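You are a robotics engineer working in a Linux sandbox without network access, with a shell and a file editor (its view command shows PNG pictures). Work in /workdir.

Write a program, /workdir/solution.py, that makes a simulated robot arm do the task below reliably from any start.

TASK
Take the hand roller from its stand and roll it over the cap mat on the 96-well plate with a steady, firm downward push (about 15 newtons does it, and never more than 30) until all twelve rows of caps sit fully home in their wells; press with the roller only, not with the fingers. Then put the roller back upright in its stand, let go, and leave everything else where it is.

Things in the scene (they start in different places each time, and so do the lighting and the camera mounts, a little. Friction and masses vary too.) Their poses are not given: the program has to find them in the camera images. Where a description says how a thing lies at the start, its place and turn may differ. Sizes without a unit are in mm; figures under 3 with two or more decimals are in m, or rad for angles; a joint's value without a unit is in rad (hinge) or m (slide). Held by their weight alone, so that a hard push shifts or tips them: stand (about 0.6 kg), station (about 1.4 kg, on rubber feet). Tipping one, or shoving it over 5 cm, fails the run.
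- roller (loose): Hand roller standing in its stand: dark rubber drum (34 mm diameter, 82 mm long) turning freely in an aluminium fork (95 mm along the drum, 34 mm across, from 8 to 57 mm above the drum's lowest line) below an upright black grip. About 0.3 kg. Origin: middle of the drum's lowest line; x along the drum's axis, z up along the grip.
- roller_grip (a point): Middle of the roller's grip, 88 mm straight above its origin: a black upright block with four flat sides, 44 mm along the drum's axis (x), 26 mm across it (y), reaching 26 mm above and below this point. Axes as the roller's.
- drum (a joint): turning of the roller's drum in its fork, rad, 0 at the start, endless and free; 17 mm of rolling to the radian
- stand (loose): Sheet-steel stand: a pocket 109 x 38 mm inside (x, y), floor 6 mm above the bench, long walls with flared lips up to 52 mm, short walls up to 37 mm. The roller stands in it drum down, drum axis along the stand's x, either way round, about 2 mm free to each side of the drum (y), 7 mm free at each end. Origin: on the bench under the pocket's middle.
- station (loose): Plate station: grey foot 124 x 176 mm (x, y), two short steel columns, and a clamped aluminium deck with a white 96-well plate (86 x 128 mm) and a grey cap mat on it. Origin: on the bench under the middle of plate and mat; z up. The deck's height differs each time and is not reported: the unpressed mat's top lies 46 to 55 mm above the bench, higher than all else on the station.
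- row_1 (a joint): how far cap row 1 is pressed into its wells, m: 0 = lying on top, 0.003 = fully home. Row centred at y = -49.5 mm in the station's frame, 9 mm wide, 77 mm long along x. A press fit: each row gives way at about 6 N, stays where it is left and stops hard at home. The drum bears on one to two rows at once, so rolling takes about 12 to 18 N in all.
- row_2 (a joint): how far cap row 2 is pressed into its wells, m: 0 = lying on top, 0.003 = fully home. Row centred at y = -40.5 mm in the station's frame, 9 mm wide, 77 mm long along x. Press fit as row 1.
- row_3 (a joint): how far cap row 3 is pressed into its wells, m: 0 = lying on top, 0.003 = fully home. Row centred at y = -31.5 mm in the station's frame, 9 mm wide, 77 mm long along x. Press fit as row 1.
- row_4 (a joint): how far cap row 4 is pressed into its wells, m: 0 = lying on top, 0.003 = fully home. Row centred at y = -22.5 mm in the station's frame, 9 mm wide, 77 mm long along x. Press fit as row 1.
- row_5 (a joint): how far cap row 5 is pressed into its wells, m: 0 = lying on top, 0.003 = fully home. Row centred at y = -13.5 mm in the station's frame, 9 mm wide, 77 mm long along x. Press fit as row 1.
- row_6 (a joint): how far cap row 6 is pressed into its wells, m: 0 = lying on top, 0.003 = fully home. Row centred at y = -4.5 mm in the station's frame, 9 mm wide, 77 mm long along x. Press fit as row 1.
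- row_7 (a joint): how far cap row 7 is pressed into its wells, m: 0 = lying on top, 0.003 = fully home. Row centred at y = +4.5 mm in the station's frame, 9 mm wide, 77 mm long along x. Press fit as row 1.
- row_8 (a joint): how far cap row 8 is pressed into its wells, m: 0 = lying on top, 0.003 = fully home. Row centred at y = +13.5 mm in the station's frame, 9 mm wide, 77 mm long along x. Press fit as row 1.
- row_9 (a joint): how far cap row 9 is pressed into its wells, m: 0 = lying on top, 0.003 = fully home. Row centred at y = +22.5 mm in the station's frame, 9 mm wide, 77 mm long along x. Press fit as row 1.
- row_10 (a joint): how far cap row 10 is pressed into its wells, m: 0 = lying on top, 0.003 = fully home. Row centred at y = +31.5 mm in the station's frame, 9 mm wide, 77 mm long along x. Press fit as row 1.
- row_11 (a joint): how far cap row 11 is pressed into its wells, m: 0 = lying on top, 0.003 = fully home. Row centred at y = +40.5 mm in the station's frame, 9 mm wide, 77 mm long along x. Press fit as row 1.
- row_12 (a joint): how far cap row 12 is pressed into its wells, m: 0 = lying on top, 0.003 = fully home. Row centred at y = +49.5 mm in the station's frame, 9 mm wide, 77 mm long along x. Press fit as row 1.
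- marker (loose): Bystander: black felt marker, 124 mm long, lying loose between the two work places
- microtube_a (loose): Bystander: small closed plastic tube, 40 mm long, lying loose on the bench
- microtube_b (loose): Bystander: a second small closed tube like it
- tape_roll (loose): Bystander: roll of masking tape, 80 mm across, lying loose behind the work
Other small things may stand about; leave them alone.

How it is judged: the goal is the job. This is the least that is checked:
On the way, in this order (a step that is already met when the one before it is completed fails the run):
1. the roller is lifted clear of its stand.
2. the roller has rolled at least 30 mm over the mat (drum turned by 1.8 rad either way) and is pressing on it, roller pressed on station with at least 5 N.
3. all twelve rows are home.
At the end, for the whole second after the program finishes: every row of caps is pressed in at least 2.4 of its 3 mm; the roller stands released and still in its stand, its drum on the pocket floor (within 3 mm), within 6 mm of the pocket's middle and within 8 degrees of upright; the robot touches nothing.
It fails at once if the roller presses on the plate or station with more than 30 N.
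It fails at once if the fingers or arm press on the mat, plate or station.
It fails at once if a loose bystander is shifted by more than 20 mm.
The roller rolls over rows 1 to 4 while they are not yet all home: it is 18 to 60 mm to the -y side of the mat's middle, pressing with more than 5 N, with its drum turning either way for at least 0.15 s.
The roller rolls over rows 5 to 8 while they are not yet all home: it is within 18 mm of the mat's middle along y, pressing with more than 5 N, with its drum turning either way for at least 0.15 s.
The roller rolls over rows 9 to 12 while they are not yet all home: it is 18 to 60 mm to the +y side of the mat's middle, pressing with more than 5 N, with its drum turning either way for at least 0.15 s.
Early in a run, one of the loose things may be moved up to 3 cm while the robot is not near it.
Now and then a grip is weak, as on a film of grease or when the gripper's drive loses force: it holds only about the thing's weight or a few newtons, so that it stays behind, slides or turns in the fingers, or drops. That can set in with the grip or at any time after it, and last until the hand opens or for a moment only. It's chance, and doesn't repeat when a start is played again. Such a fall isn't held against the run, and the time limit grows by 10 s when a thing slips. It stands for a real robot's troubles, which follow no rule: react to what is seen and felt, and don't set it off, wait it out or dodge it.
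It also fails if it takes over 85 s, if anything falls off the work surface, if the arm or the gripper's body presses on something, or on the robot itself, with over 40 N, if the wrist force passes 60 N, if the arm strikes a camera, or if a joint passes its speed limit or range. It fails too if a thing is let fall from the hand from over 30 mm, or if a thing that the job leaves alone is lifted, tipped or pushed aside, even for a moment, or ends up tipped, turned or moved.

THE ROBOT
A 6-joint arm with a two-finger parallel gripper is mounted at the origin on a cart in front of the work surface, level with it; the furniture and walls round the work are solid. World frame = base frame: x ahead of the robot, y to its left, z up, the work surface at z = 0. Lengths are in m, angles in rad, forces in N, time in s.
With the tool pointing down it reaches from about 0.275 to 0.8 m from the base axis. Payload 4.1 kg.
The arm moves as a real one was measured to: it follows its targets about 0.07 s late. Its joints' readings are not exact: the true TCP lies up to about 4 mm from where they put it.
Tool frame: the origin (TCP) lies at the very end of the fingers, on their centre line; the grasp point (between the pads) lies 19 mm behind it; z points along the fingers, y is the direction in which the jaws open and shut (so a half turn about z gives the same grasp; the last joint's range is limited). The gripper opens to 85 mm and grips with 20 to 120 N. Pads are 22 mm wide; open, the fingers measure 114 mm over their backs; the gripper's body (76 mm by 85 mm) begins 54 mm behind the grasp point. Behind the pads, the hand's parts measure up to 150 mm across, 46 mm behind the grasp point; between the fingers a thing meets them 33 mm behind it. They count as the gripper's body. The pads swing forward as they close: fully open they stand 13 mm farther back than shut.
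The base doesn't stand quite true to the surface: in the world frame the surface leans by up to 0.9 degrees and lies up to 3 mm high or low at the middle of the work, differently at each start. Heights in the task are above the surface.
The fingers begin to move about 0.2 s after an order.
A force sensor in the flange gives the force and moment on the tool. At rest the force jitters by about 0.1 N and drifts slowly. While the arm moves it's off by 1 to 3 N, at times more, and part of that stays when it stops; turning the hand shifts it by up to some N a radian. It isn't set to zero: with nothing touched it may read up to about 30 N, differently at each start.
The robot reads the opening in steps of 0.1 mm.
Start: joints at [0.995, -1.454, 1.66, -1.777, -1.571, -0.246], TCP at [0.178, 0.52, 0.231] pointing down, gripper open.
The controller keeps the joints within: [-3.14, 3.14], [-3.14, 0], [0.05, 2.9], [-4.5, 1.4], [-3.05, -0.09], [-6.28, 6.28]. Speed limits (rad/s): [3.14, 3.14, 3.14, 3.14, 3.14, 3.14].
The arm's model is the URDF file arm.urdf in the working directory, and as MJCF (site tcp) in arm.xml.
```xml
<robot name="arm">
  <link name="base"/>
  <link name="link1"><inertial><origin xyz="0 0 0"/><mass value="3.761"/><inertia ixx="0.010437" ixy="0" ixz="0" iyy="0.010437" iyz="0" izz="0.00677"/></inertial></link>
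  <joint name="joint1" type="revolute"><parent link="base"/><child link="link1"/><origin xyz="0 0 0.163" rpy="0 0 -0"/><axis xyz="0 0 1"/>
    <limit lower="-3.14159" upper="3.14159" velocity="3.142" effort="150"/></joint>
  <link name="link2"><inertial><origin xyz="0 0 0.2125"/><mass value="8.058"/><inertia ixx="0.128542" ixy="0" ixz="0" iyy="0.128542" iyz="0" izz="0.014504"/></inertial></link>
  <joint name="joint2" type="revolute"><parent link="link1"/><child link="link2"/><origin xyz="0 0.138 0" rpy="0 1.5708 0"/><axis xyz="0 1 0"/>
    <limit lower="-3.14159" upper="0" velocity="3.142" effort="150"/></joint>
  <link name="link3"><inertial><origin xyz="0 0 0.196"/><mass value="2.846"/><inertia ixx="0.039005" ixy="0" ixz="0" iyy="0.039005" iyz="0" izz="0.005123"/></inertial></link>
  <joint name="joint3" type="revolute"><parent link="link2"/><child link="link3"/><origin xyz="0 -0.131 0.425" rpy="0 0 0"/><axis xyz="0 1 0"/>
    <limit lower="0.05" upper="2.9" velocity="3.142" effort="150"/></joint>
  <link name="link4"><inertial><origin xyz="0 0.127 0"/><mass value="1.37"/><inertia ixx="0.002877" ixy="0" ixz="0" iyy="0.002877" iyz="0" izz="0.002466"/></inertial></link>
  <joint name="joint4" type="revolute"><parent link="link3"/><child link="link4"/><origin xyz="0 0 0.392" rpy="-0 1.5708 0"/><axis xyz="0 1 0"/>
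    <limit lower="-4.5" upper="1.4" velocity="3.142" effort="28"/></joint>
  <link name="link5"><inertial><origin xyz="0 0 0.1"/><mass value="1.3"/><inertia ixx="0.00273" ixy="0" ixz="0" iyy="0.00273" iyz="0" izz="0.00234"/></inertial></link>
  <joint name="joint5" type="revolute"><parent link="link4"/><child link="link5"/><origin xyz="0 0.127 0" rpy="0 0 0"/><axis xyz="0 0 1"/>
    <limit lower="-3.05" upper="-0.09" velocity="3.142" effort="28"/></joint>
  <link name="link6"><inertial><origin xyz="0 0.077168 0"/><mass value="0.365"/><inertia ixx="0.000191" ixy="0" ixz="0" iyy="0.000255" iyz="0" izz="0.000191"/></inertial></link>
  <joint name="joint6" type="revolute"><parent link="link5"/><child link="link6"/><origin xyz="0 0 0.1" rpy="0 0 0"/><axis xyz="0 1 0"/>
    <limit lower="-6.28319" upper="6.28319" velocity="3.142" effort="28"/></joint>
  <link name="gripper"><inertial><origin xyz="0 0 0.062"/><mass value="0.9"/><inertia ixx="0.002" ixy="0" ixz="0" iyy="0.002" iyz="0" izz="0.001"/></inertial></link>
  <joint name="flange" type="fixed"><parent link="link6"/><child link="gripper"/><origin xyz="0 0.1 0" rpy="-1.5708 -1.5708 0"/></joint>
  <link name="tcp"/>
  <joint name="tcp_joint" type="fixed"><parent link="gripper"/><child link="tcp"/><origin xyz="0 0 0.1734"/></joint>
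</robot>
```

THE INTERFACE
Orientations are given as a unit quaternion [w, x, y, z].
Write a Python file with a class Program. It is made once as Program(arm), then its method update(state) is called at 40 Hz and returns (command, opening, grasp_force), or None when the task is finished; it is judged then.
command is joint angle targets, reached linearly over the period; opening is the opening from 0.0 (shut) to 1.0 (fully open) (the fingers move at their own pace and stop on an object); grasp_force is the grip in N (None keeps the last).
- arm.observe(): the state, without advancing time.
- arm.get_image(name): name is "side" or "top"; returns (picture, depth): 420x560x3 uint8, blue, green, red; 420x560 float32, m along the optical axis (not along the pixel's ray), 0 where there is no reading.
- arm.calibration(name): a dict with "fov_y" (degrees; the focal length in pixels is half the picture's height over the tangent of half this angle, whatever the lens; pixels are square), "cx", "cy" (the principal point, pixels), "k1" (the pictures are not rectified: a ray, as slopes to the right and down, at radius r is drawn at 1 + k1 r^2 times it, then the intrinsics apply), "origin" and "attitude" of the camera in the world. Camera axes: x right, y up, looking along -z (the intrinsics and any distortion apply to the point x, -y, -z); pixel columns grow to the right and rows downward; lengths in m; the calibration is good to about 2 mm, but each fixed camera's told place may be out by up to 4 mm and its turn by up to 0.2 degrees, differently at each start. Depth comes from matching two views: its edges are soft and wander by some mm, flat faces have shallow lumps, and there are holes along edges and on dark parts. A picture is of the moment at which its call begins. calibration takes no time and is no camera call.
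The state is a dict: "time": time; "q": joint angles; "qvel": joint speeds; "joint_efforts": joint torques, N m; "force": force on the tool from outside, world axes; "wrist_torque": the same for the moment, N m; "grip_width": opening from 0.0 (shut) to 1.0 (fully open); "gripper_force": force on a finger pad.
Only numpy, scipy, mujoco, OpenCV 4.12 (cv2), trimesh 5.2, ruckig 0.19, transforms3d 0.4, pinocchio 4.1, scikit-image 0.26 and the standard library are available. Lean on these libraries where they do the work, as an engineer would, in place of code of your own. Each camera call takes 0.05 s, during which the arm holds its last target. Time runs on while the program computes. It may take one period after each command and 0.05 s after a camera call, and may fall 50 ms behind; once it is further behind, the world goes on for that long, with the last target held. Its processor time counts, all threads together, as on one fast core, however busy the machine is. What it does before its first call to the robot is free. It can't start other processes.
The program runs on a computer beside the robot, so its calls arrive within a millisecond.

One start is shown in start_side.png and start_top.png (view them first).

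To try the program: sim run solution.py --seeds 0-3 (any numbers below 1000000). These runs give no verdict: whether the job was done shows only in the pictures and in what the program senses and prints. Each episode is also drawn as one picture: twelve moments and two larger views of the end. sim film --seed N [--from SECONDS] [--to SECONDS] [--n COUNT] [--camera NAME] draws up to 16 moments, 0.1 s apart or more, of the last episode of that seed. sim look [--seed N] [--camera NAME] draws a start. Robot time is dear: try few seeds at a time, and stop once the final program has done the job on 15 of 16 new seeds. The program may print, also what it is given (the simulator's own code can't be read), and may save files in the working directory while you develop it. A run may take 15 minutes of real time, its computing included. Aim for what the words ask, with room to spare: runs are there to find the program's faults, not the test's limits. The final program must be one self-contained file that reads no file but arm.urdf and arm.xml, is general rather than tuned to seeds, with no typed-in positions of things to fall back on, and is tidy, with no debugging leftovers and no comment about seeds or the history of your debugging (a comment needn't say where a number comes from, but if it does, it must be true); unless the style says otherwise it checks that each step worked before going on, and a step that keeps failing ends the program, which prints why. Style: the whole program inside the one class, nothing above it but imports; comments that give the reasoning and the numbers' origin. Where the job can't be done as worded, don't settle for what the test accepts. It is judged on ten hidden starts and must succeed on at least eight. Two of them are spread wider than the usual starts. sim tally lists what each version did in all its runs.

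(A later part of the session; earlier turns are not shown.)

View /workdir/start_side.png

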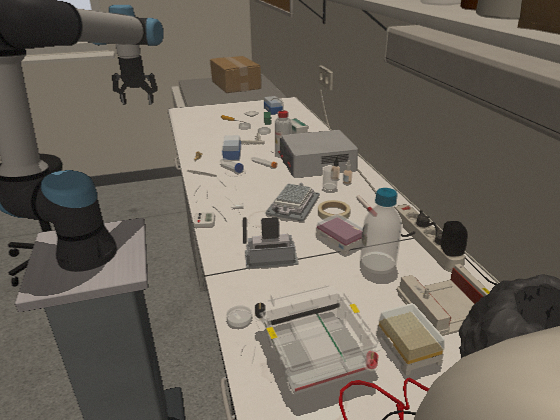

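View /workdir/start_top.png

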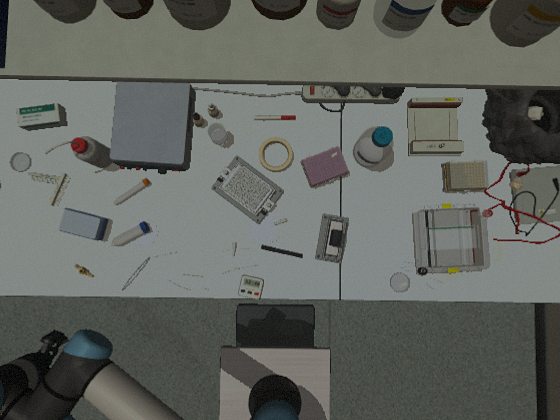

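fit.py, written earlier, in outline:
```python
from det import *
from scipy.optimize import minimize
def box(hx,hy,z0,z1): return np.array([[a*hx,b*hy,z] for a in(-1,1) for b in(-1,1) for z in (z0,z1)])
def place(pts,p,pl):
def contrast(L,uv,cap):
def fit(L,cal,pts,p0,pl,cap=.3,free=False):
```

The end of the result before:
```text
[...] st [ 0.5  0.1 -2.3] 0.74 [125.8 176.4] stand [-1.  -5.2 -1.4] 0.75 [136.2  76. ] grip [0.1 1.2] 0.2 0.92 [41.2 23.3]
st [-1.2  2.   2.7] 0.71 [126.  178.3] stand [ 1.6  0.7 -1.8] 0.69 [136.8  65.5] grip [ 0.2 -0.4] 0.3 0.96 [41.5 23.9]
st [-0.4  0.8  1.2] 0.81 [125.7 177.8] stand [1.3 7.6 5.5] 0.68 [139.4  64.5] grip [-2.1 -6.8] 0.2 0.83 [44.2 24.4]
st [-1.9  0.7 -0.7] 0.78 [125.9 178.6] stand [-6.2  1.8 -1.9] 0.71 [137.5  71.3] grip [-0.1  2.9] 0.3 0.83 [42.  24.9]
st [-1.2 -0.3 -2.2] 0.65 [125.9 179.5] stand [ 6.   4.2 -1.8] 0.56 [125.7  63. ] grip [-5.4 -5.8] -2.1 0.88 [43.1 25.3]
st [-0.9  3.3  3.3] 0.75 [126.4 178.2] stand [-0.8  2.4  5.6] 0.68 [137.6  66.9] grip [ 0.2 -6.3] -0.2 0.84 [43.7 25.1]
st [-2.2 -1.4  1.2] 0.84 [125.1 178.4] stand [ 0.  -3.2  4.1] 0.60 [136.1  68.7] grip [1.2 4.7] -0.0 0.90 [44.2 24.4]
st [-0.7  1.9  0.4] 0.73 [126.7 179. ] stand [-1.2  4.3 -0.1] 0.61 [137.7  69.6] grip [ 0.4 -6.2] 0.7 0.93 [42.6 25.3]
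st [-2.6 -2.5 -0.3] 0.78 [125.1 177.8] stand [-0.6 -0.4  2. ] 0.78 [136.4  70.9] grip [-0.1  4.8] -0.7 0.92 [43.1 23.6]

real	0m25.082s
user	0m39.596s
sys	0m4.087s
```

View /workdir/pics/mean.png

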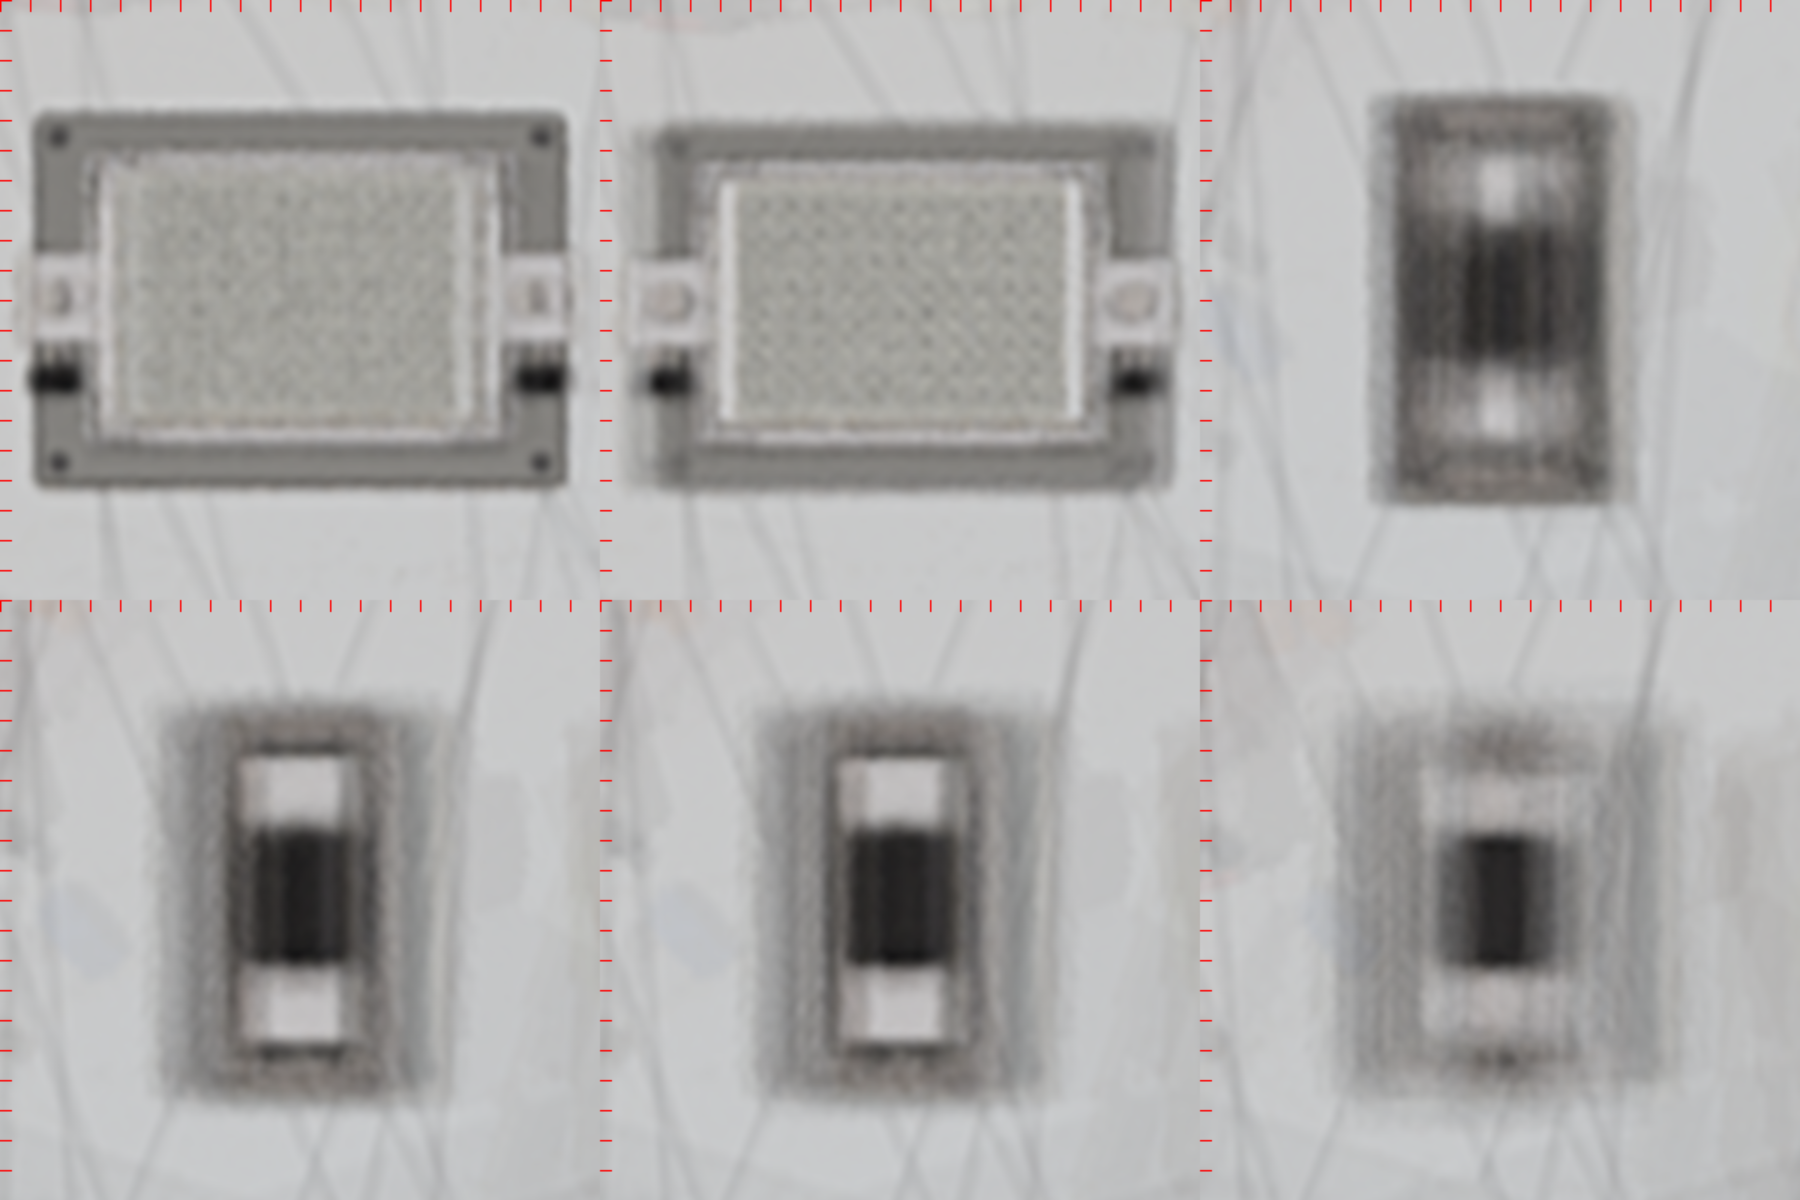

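```bash
cd /workdir; cat > fit2.py <<'E'
from fit import *
D=load();F=pickle.load(open('fit.pkl','rb'))
Ls=[]
for d in D:
    g=avg(d,'top')[0].mean(2);Ls.append(g/np.median(g[150:280,200:360]))
def local(L,cal,pts,p0,pl):
    sc=lambda v:-contrast(L,proj(cal,place(pts,p0+v*[.001,.001,.015],pl)),.3)
    v=min([np.array([a,b,0.]) for a in(-3,0,3) for b in (-4,-2,0,2,4)],key=sc)
    r=minimize(sc,v,method='Nelder-Mead',options=dict(initial_simplex=np.vstack([v,v+np.eye(3)]),xatol=.1,fatol=1e-3));return -r.fun
for hx,hy,lx,ly in [(.068,hy,.057,ly) for hy in(.033,.035,.036,.037,.039) for ly in (.022,.025,.027,.029,.031)]:
    pts=np.vstack([box(hx,hy,0,.005),box(lx,ly,.05,.052)])
    print(hx,hy,lx,ly,'%.3f'%np.mean([local(L,d['top_cal'],pts,f[2],f[0]) for L,d,f in zip(Ls,D,F)]))
E
OMP_NUM_THREADS=1 python3 fit2.py
python3 -c "
import mujoco,numpy as np
m=mujoco.MjModel.from_xml_path('arm.xml');d=mujoco.MjData(m);d.qpos[:]=[0.995,-1.454,1.66,-1.777,-1.571,-0.246];mujoco.mj_kinematics(m,d);print(d.site_xpos,d.site_xmat.reshape(3,3).round(2),d.xpos)"
```

```text
0.068 0.033 0.057 0.022 0.593
0.068 0.033 0.057 0.025 0.598
0.068 0.033 0.057 0.027 0.612
0.068 0.033 0.057 0.029 0.638
0.068 0.033 0.057 0.031 0.630
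0.068 0.035 0.057 0.022 0.654
0.068 0.035 0.057 0.025 0.651
0.068 0.035 0.057 0.027 0.654
0.068 0.035 0.057 0.029 0.646
0.068 0.035 0.057 0.031 0.604
0.068 0.036 0.057 0.022 0.660
0.068 0.036 0.057 0.025 0.658
0.068 0.036 0.057 0.027 0.648
0.068 0.036 0.057 0.029 0.629
0.068 0.036 0.057 0.031 0.618
0.068 0.037 0.057 0.022 0.647
0.068 0.037 0.057 0.025 0.647
0.068 0.037 0.057 0.027 0.645
0.068 0.037 0.057 0.029 0.669
0.068 0.037 0.057 0.031 0.669
0.068 0.039 0.057 0.022 0.769
0.068 0.039 0.057 0.025 0.769
0.068 0.039 0.057 0.027 0.769
0.068 0.039 0.057 0.029 0.770
0.068 0.039 0.057 0.031 0.733
[[0.17803292 0.52023673 0.23154047]] [[ 0.32  0.95  0.  ]
 [ 0.95 -0.32  0.  ]
 [ 0.    0.   -1.  ]] [[ 0.          0.          0.        ]
 [ 0.          0.          0.163     ]
 [-0.11574874  0.0751414   0.163     ]
 [ 0.0210964   0.04535291  0.58510432]
 [ 0.23002848  0.36719447  0.50492083]
 [ 0.12350609  0.43634634  0.50492083]
 [ 0.17795638  0.52022224  0.50494046]
 [ 0.17798416  0.52022761  0.40494047]]
```

```bash
cd /workdir; sed -i 's/^for hx,hy,lx,ly in .*/for hx,hy,lx,ly in [(hx,hy,.057,.027) for hy in(.038,.039,.040,.041) for hx in (.067,.068,.069)]:/' fit2.py; OMP_NUM_THREADS=1 python3 fit2.py
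cat > fit3.py <<'E'
from fit import *
D=load();F=pickle.load(open('fit.pkl','rb'));out=[]
for d,f in zip(D,F):
    g=avg(d,'top')[0].mean(2);L=g/np.median(g[150:280,200:360]);cal=d['top_cal'];pl=f[0]
    b,sb,_=fit(L,cal,box(.068,.039,0,.005),f[2],pl)
    c,sc,dc=fit(L,cal,box(.0215,.012,.066,.12),b,pl)
    R=np.array([[np.cos(b[2]),np.sin(b[2])],[-np.sin(b[2]),np.cos(b[2])]])
    print('%.2f'%sb,'grip',R@(c-b)[:2]*1e3,'%.1f'%((c-b)[2]*57),'%.2f'%sc)
E
OMP_NUM_THREADS=1 python3 fit3.py
```

```text
0.067 0.038 0.057 0.027 0.699
0.068 0.038 0.057 0.027 0.725
0.069 0.038 0.057 0.027 0.726
0.067 0.039 0.057 0.027 0.743
0.068 0.039 0.057 0.027 0.769
0.069 0.039 0.057 0.027 0.770
0.067 0.04 0.057 0.027 0.747
0.068 0.04 0.057 0.027 0.772
0.069 0.04 0.057 0.027 0.772
0.067 0.041 0.057 0.027 0.693
0.068 0.041 0.057 0.027 0.717
0.069 0.041 0.057 0.027 0.715
0.80 grip [-0.2  0.5] -0.2 0.92
0.77 grip [0.1 0.9] 0.3 0.89
0.89 grip [ 0.3 -0.2] 1.3 0.89
0.81 grip [ 0.1 -0.5] 0.1 0.89
0.70 grip [-0.2 -0.5] -0.2 0.93
0.70 grip [0.1 1. ] 0.2 0.95
0.72 grip [ 0.5 -0.6] -1.2 0.94
0.85 grip [ 0.5 -0.5] -0.2 0.94
0.83 grip [0.3 0.4] -1.0 0.89
0.73 grip [-0.1 -0. ] 0.3 0.95
0.72 grip [ 0.8 -0.8] 0.6 0.93
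0.75 grip [0.4 0.6] 0.9 0.91
0.72 grip [ 0.5 -1.4] -0.1 0.96
0.73 grip [-1.2  0.3] -0.2 0.83
0.80 grip [ 0.1 -0.7] 0.2 0.81
0.74 grip [0.6 1.6] -2.1 0.87
0.76 grip [ 0.3 -0.1] -0.4 0.83
0.88 grip [ 0.8 -0.4] 0.8 0.90
0.65 grip [ 0.3 -1.3] 0.5 0.93
0.84 grip [0.  0.4] -0.9 0.92
```

```bash
cd /workdir; cat > solution.py <<'E'
import cv2
import mujoco
import numpy as np
from scipy import ndimage
from scipy.optimize import minimize
from scipy.spatial.transform import Rotation


class Program:
    DT = 0.025
    CELL = 0.003
    AREA = np.array([[0.24, -0.48], [0.84, 0.48]])
    MIDDLE = np.array([0.5, 0.0])
    STATION = [(0.062, 0.088, 0.012), (0.020, 0.086, 0.030), (0.045, 0.066, 0.048)]
    STAND = [(0.068, 0.039, 0.005), (0.057, 0.027, 0.045), (0.048, 0.017, 0.060), (0.022, 0.013, 0.115)]

    def __init__(self, arm):
        cv2.setNumThreads(1)
        self.model = mujoco.MjModel.from_xml_path("arm.xml")
        self.data = mujoco.MjData(self.model)
        self.arm = arm
        self.cal = {n: arm.calibration(n) for n in ("top", "side")}
        self.state = arm.observe()
        self.q = np.array(self.state["q"])
        self.pos, self.rot = self.fk(self.q)
        self.gap, self.squeeze = 0.085, 100.0
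        self.zero = np.zeros(6)
        self.script = self.job()

    def update(self, state):
        self.state = state
        try:
            next(self.script)
        except StopIteration:
            return None
        except RuntimeError as why:
            self.say(f"stopped: {why}")
            return None
        self.q = self.ik(self.pos, self.rot, self.q)
        return self.q, self.gap / 0.085, self.squeeze

    def say(self, text):
        print(f"{self.state['time']:5.1f} s  {text}")

    def fk(self, q):
        self.data.qpos[:] = q
        mujoco.mj_kinematics(self.model, self.data)
        return self.data.site_xpos[0].copy(), self.data.site_xmat[0].reshape(3, 3).copy()

    def ik(self, pos, rot, q):
        jac = np.zeros((6, 6))
        for _ in range(20):
            p, r = self.fk(q)
            err = np.r_[pos - p, Rotation.from_matrix(rot @ r.T).as_rotvec()]
            if np.abs(err).max() < 1e-6:
                break
            mujoco.mj_comPos(self.model, self.data)
            mujoco.mj_jacSite(self.model, self.data, jac[:3], jac[3:], 0)
            q = q + jac.T @ np.linalg.solve(jac @ jac.T + 1e-6 * np.eye(6), err)
        return q

    def wait(self, s):
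        for _ in range(round(s / self.DT)):
            yield

    def move(self, pos, rot=None, speed=0.45, accel=1.5):
        p0, r0 = self.pos, self.rot
        turn = np.zeros(3) if rot is None else Rotation.from_matrix(rot @ r0.T).as_rotvec()
        length = max(np.linalg.norm(pos - p0), 0.25 * np.linalg.norm(turn))
        n = int(max(1.875 * length / speed, np.sqrt(5.77 * length / accel)) / self.DT) + 1
        for t in np.arange(1, n + 1) / n:
            s = t ** 3 * (10 - 15 * t + 6 * t * t)
            self.pos = p0 + s * (pos - p0)
            self.rot = Rotation.from_rotvec(s * turn).as_matrix() @ r0
            yield

    def wrench(self):
        return np.r_[self.state["force"], self.state["wrist_torque"]] - self.zero

    def tare(self):
        yield from self.wait(0.25)
        s = []
        for _ in range(6):
            s.append(self.wrench())
            yield
        self.zero = self.zero + np.mean(s, 0)

    def touch(self, reach, force, speed):
        for _ in range(int(reach / speed / self.DT)):
            if self.wrench()[:3] @ self.up > force:
                return True
            self.pos = self.pos - self.up * speed * self.DT
            yield
        return False

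    def lens(self, name):
        cal = self.cal[name]
        rot = Rotation.from_quat(np.roll(cal["attitude"], -1)).as_matrix() * [1, -1, -1]
        return rot, np.array(cal["origin"]), 210 / np.tan(np.radians(cal["fov_y"]) / 2), np.array([cal["cx"], cal["cy"]]), cal["k1"]

    def project(self, name, points):
        rot, origin, focal, centre, k1 = self.lenses[name]
        p = (points - origin) @ rot
        ray = p[:, :2] / p[:, 2:]
        return ray * (1 + k1 * (ray ** 2).sum(1, keepdims=True)) * focal + centre

    def snap(self, name, count=3):
        shots = [self.arm.get_image(name) for _ in range(count)]
        picture = np.mean([s[0] for s in shots], 0, dtype=np.float32)
        depths = np.array([s[1] for s in shots])
        seen = (depths > 0).sum(0)
        v, u = np.nonzero(seen)
        rot, origin, focal, centre, k1 = self.lenses[name]
        ray = (np.c_[u, v] - centre) / focal
        ray /= 1 + k1 * (ray ** 2).sum(1, keepdims=True)
        depth = depths.sum(0)[v, u] / seen[v, u]
        cloud = (np.c_[ray, np.ones(len(ray))] * depth[:, None]) @ rot.T + origin
        keep = ((cloud[:, :2] > self.AREA[0]) & (cloud[:, :2] < self.AREA[1])).all(1) & (cloud[:, 2] > -0.04)
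        return picture, cloud[keep]

    def plane(self, cloud):
        pts = cloud[cloud[:, 2] < 0.03]
        a = np.c_[pts[:, :2] - self.MIDDLE, np.ones(len(pts))]
        c = np.array([0, 0, np.median(pts[:, 2])])
        for tol in (0.012, 0.008, 0.005, 0.004, 0.004):
            k = np.abs(a @ c - pts[:, 2]) < tol
            c = np.linalg.lstsq(a[k], pts[k, 2], rcond=None)[0]
        return c

    def heights(self, cloud):
        c = self.plane(cloud)
        h = cloud[:, 2] - (cloud[:, :2] - self.MIDDLE) @ c[:2] - c[2]
        shape = np.round((self.AREA[1] - self.AREA[0]) / self.CELL).astype(int) + 1
        i, j = np.round((cloud[h < 0.2, :2] - self.AREA[0]) / self.CELL).astype(int).T
        grid = np.full(shape, -1, np.float32)
        np.maximum.at(grid, (i, j), h[h < 0.2])
        return grid[tuple(ndimage.distance_transform_edt(grid < -0.5, return_distances=False, return_indices=True))]

    def match(self, grid, blocks):
        n = 40
        a, b = np.mgrid[-n:n + 1, -n:n + 1] * self.CELL
        grid = np.pad(grid, n)
        best = (np.inf, None)
        for yaw in np.radians(np.arange(-90, 90, 9)):
            x, y = np.abs(a * np.cos(yaw) + b * np.sin(yaw)), np.abs(b * np.cos(yaw) - a * np.sin(yaw))
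            shape = np.zeros(x.shape, np.float32)
            for hx, hy, z in blocks:
                shape[(x < hx) & (y < hy)] = z
            mask = ((x < blocks[0][0] + 0.008) & (y < blocks[0][1] + 0.008)).astype(np.float32)
            cost = cv2.matchTemplate(grid, cv2.GaussianBlur(shape, (0, 0), 1.2), cv2.TM_SQDIFF, mask=mask) / mask.sum()
            cell = np.unravel_index(cost.argmin(), cost.shape)
            if cost[cell] < best[0]:
                best = (cost[cell], np.r_[self.AREA[0] + np.array(cell) * self.CELL, yaw])
        return best[1], np.sqrt(best[0])

    def frame(self, pose):
        x = np.array([np.cos(pose[2]), np.sin(pose[2]), 0])
        x[2] = self.slope @ x[:2]
        x /= np.linalg.norm(x)
        u = self.up
        y = [u[1] * x[2] - u[2] * x[1], u[2] * x[0] - u[0] * x[2], u[0] * x[1] - u[1] * x[0]]
        return np.r_[pose[:2], self.slope @ (pose[:2] - self.MIDDLE)], np.array([x, y, u]).T

    def box(self, hx, hy, z0, z1):
        return np.array([[x, y, z] for x in (-hx, hx) for y in (-hy, hy) for z in (z0, z1)])

    def outline(self, picture, corners, guess):
        grey = picture.mean(2)
        grey /= np.median(grey[150:280, 200:360])
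        unit = np.array([0.001, 0.001, 0.015])

        def cost(step):
            origin, axes = self.frame(guess + step * unit)
            hull = cv2.convexHull(self.project("top", corners @ axes.T + origin).astype(np.float32))[:, 0].astype(float)
            side = np.roll(hull, -1, 0) - hull
            length = np.hypot(*side.T)
            start = np.r_[0, np.cumsum(length)]
            t = (np.arange(160) + 0.5) / 160 * start[-1]
            k = np.searchsorted(start, t) - 1
            along = side[k] / length[k, None]
            at = hull[k] + along * (t - start[k])[:, None]
            out = 0.8 * along[:, ::-1] * [1, -1]
            outer, inner = ndimage.map_coordinates(grey, np.r_[at + out, at - out].T[::-1], order=1).reshape(2, -1)
            return -np.tanh((outer - inner) / 0.3).mean()

        first = min(np.mgrid[-9:10:3, -9:10:3, -9:10:3].reshape(3, -1).T, key=cost)
        fit = minimize(cost, first, method="Nelder-Mead", options=dict(initial_simplex=np.r_[[first], first + np.eye(3)], xatol=0.05, fatol=1e-3))
        return guess + fit.x * unit, -fit.fun

    def tool_axes(self, axes):
        down = axes * [1, -1, -1]
        return down if down[:, 0] @ self.rot[:, 0] > 0 else down * [-1, -1, 1]

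    def job(self):
        self.lenses = {n: self.lens(n) for n in self.cal}
        pic, cloud = self.snap("top")
        self.slope = (self.plane(cloud) + self.plane(self.snap("side", 1)[1]))[:2] / 2
        self.up = np.r_[-self.slope, 1] / np.linalg.norm(np.r_[-self.slope, 1])
        grid = self.heights(cloud)
        g, e = self.match(grid, self.STAND)
        stand, s = self.outline(pic, self.box(0.0685, 0.0395, 0, 0.005), g)
        g, e2 = self.match(grid, self.STATION)
        station, s2 = self.outline(pic, self.box(0.063, 0.089, 0, 0.008), g)
        yield
        self.say(f"{stand} {e} {s} {station} {e2} {s2}")
        o, A = self.frame(stand)
        up = self.up
        self.gap = 0.06
        yield from self.move(o + up * 0.17, self.tool_axes(A))
        yield from self.move(o + up * 0.085)
        yield from self.tare()
        self.say("palm")
        r = yield from self.touch(0.03, 4, 0.01)
        self.say(f"palm {r} {(self.fk(self.state['q'])[0] - o) @ up}")
        yield from self.move(self.pos + up * 0.007)
        yield from self.tare()
        self.say("close")
        self.gap = 0
        yield from self.wait(1.2)
        self.say("push")
        yield from self.touch(0.004, 10, 0.002)
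        yield from self.move(self.pos + up * 0.001)
        home = self.pos, self.rot
        self.say("lift")
        yield from self.move(self.pos + up * 0.08)
        yield from self.tare()
        o, A = self.frame(station)
        yield from self.move(o + up * (0.08 + 0.075) - A[:, 1] * 0.05, self.tool_axes(A))
        yield from self.move(o + up * (0.065 + 0.069) - A[:, 1] * 0.05)
        yield from self.tare()
        self.say("down")
        yield from self.touch(0.03, 3, 0.008)
        self.say("press")
        yield from self.touch(0.008, 15, 0.002)
        yield from self.wait(0.5)
        for d in (1, -1):
            self.say("roll")
            for i in range(200):
                self.pos = self.pos + A[:, 1] * d * 0.0005 + up * np.clip((self.wrench()[:3] @ up - 15) * 0.00008, -.004, .004) * self.DT
                yield
            yield from self.wait(0.3)
        self.say("up")
        yield from self.move(self.pos + up * 0.035)
        yield from self.move(home[0] + up * 0.08, home[1])
        yield from self.move(home[0] + up * 0.05)
        yield from self.tare()
        self.say("insert")
        yield from self.touch(0.045, 6, 0.03)
        yield from self.touch(0.02, 5, 0.008)
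        self.gap = 0.06
        yield from self.wait(0.8)
        yield from self.move(self.pos + up * 0.1)
E
cat > dev.py <<'E'
import sys, pickle, time, numpy as np
sys.path.insert(0,'/workdir')
import solution
class Program(solution.Program):
    def __init__(s,arm):
        s.log=[];s.notes=[];s.pics=[]
        s.name='/workdir/logs/%d.pkl'%(time.time()*1000%1e9)
        outer=s
        class A:
            def observe(_): return arm.observe()
            def calibration(_,n): return arm.calibration(n)
            def get_image(_,n):
                r=arm.get_image(n); outer.pics.append((arm.observe()['time'],n,r)); return r
        super().__init__(A())
    def say(s,t):
        s.notes.append((s.state['time'],t)); super().say(t)
    def update(s,st):
        r=super().update(st)
        p,R=s.fk(st['q'])
        s.log.append(np.r_[st['time'],s.pos,p,s.wrench(),st['grip_width']*85,st['gripper_force'],s.rot.ravel()])
        if r is None:
            pickle.dump(dict(log=np.array(s.log),notes=s.notes,pics=s.pics,cal=s.cal,up=getattr(s,'up',0)),open(s.name,'wb')); print(s.name)
        return r
E
cat > plot.py <<'E'
import sys,pickle,glob,os,numpy as np,cv2
f=sys.argv[1] if sys.argv[1].endswith('pkl') else sorted(glob.glob('logs/*.pkl'),key=os.path.getmtime)[int(sys.argv[1])]
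d=pickle.load(open(f,'rb'));L=d['log'];t0,t1=(map(float,sys.argv[2:4]) if len(sys.argv)>3 else (0,99))
L=L[(L[:,0]>=t0)&(L[:,0]<=t1)];t=L[:,0];R=L[:,15:].reshape(-1,3,3)
F=np.einsum('nij,ni->nj',R,L[:,7:10]);M=np.einsum('nij,ni->nj',R,L[:,10:13])
P=[('z cmd/meas mm',np.c_[L[:,1:4]@d['up'],L[:,4:7]@d['up']]*1e3),('F tool x,y,-z',F*[1,1,-1]),('M tool',M),('width, gripF',L[:,13:15])]
W,H=1600,280;im=np.full((H*4,W,3),255,'u1');X=lambda x:60+(x-t[0])/(t[-1]-t[0])*(W-70)
for k,(n,Y) in enumerate(P):
    lo,hi=Y.min(),Y.max();y=lambda v:k*H+H-15-(v-lo)/(hi-lo+1e-9)*(H-30)
    for v in np.linspace(lo,hi,7): cv2.line(im,(60,int(y(v))),(W,int(y(v))),(225,)*3);cv2.putText(im,'%.2f'%v,(0,int(y(v))),0,.4,(0,0,0))
    for c,col in zip(Y.T,[(0,0,255),(0,150,0),(255,0,0)]): cv2.polylines(im,[np.c_[X(t),y(c)].astype('i4')],False,col)
    cv2.putText(im,n,(70,k*H+14),0,.5,(0,0,0))
for a,n in d['notes']:
    if t[0]<=a<=t[-1]: cv2.line(im,(int(X(a)),0),(int(X(a)),4*H),(180,)*3);cv2.putText(im,n[:10],(int(X(a)),40),0,.4,(0,0,0))
for a in range(int(t[0])+1,int(t[-1])+1): cv2.putText(im,str(a),(int(X(a)),4*H-2),0,.4,(0,0,0))
cv2.imwrite(sys.argv[4] if len(sys.argv)>4 else 'pics/plot.png',im)
E
mkdir -p logs; time sim run dev.py --seeds 0-1; python3 plot.py -2; ls pics
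```

View /workdir/pics/plot.png

```text
seed 0: ran (37.12 s, 0.67 s of it while the program computed)
  peaks (forces smoothed over 0.04 s; joint_speed as a share of its limit): {'wrist_N': 21.57, 'joint_speed': 0.28}
  printed:
      0.9 s  [0.49462529 0.24624211 0.20347642] 0.008513351902365685 0.8084241151809692 [ 0.53646762 -0.25319804 -0.42349888] 0.005489634349942207 0.7604663968086243
      3.6 s  palm
      6.6 s  palm False 0.055575736040414284
      7.2 s  close
      8.4 s  push
      8.6 s  lift
     12.5 s  down
     16.2 s  press
     18.2 s  roll
     23.5 s  roll
     28.8 s  up
     32.2 s  insert
    /workdir/logs/225218047.pkl
seed 1: ran (36.66 s, 0.61 s of it while the program computed)
  peaks (forces smoothed over 0.04 s; joint_speed as a share of its limit): {'wrist_N': 20.88, 'joint_speed': 0.4}
  printed:
      0.8 s  [ 0.48847536 -0.25868663 -0.08230513] 0.01078205369412899 0.8847156763076782 [0.56691305 0.21634199 0.05933144] 0.005255475174635649 0.8316987752914429
      5.3 s  palm
      8.3 s  palm False 0.055581070264467854
      8.9 s  close
     10.1 s  push
     10.2 s  lift
     13.7 s  down
     16.6 s  press
     18.2 s  roll
     23.5 s  roll
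     28.8 s  up
     31.8 s  insert
    /workdir/logs/225218038.pkl
seed 0 drawn, picture: /workdir/pics/film_22_0.png
seed 1 drawn, picture: /workdir/pics/film_22_1.png
2 run
all.png
film_22_0.png
film_22_1.png
look_2.png
mean.png
plot.png
ro_side.png
ro_top.png
sidea.png
sideb.png
st_side.png
st_top.png
topa.png
topb.png

real	2m0.555s
user	0m0.052s
sys	0m0.004s
```

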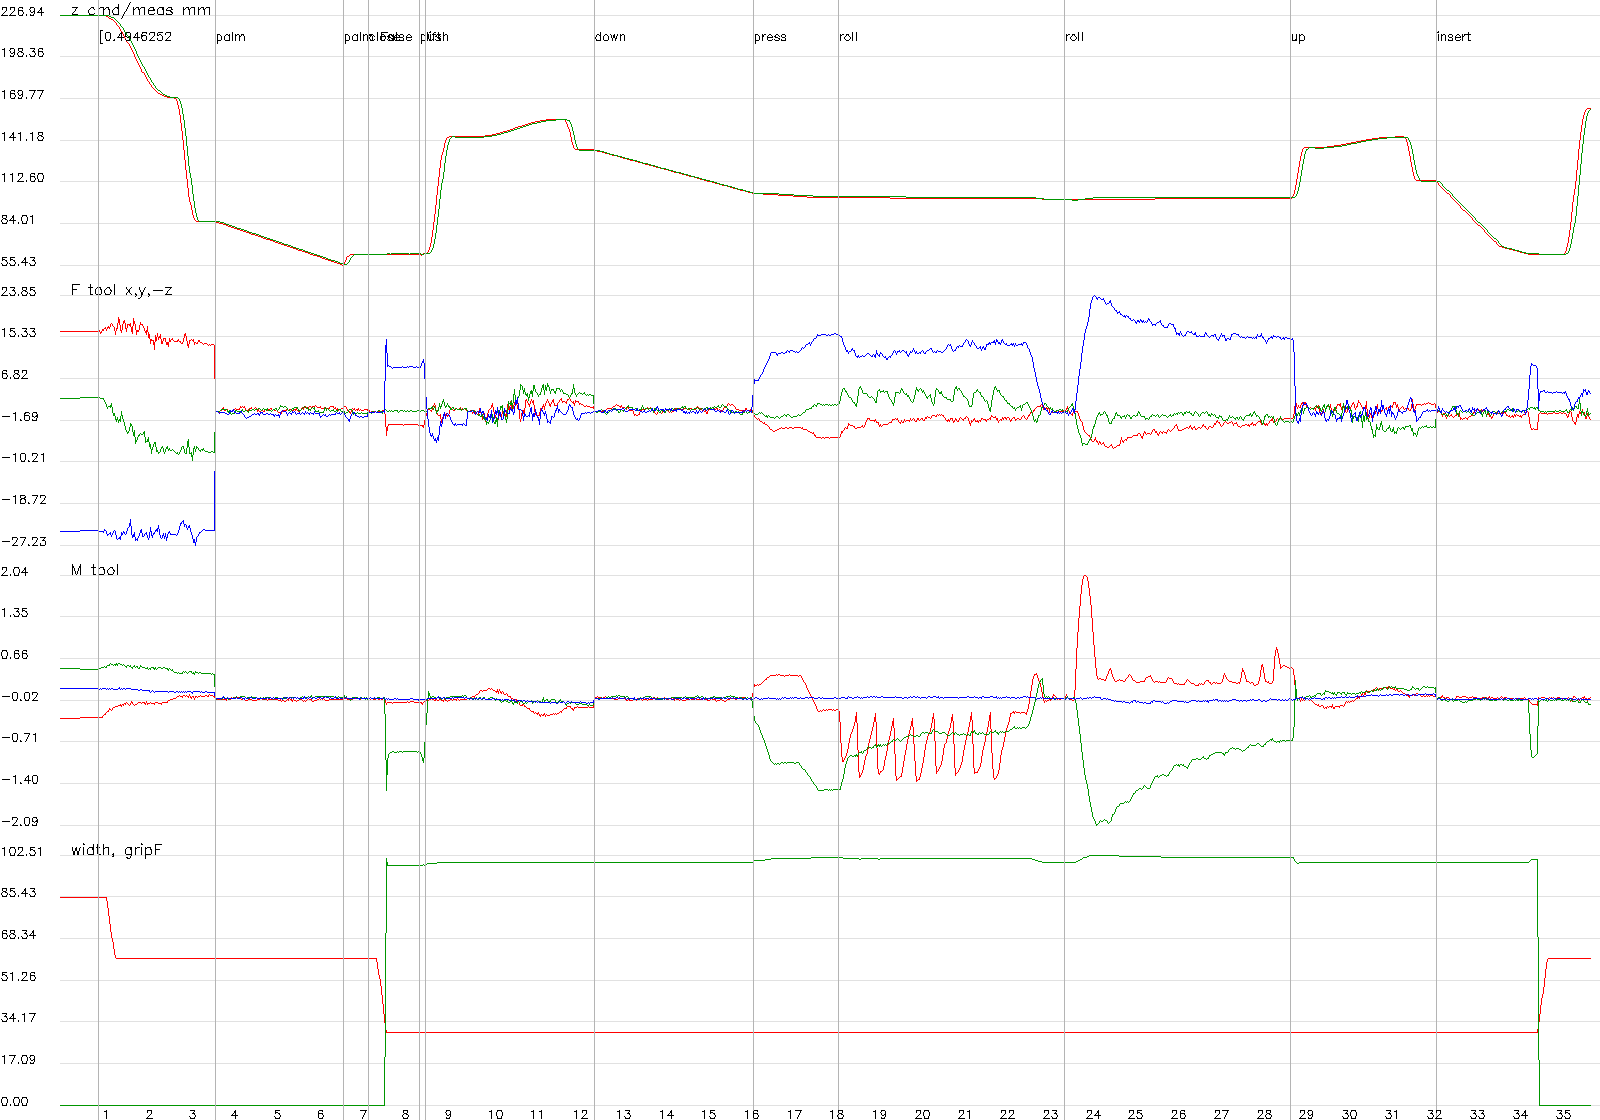

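```bash
cd /workdir; python3 plot.py logs/225218038.pkl 7 37
```

View /workdir/pics/plot.png

View /workdir/pics/film_22_0.png

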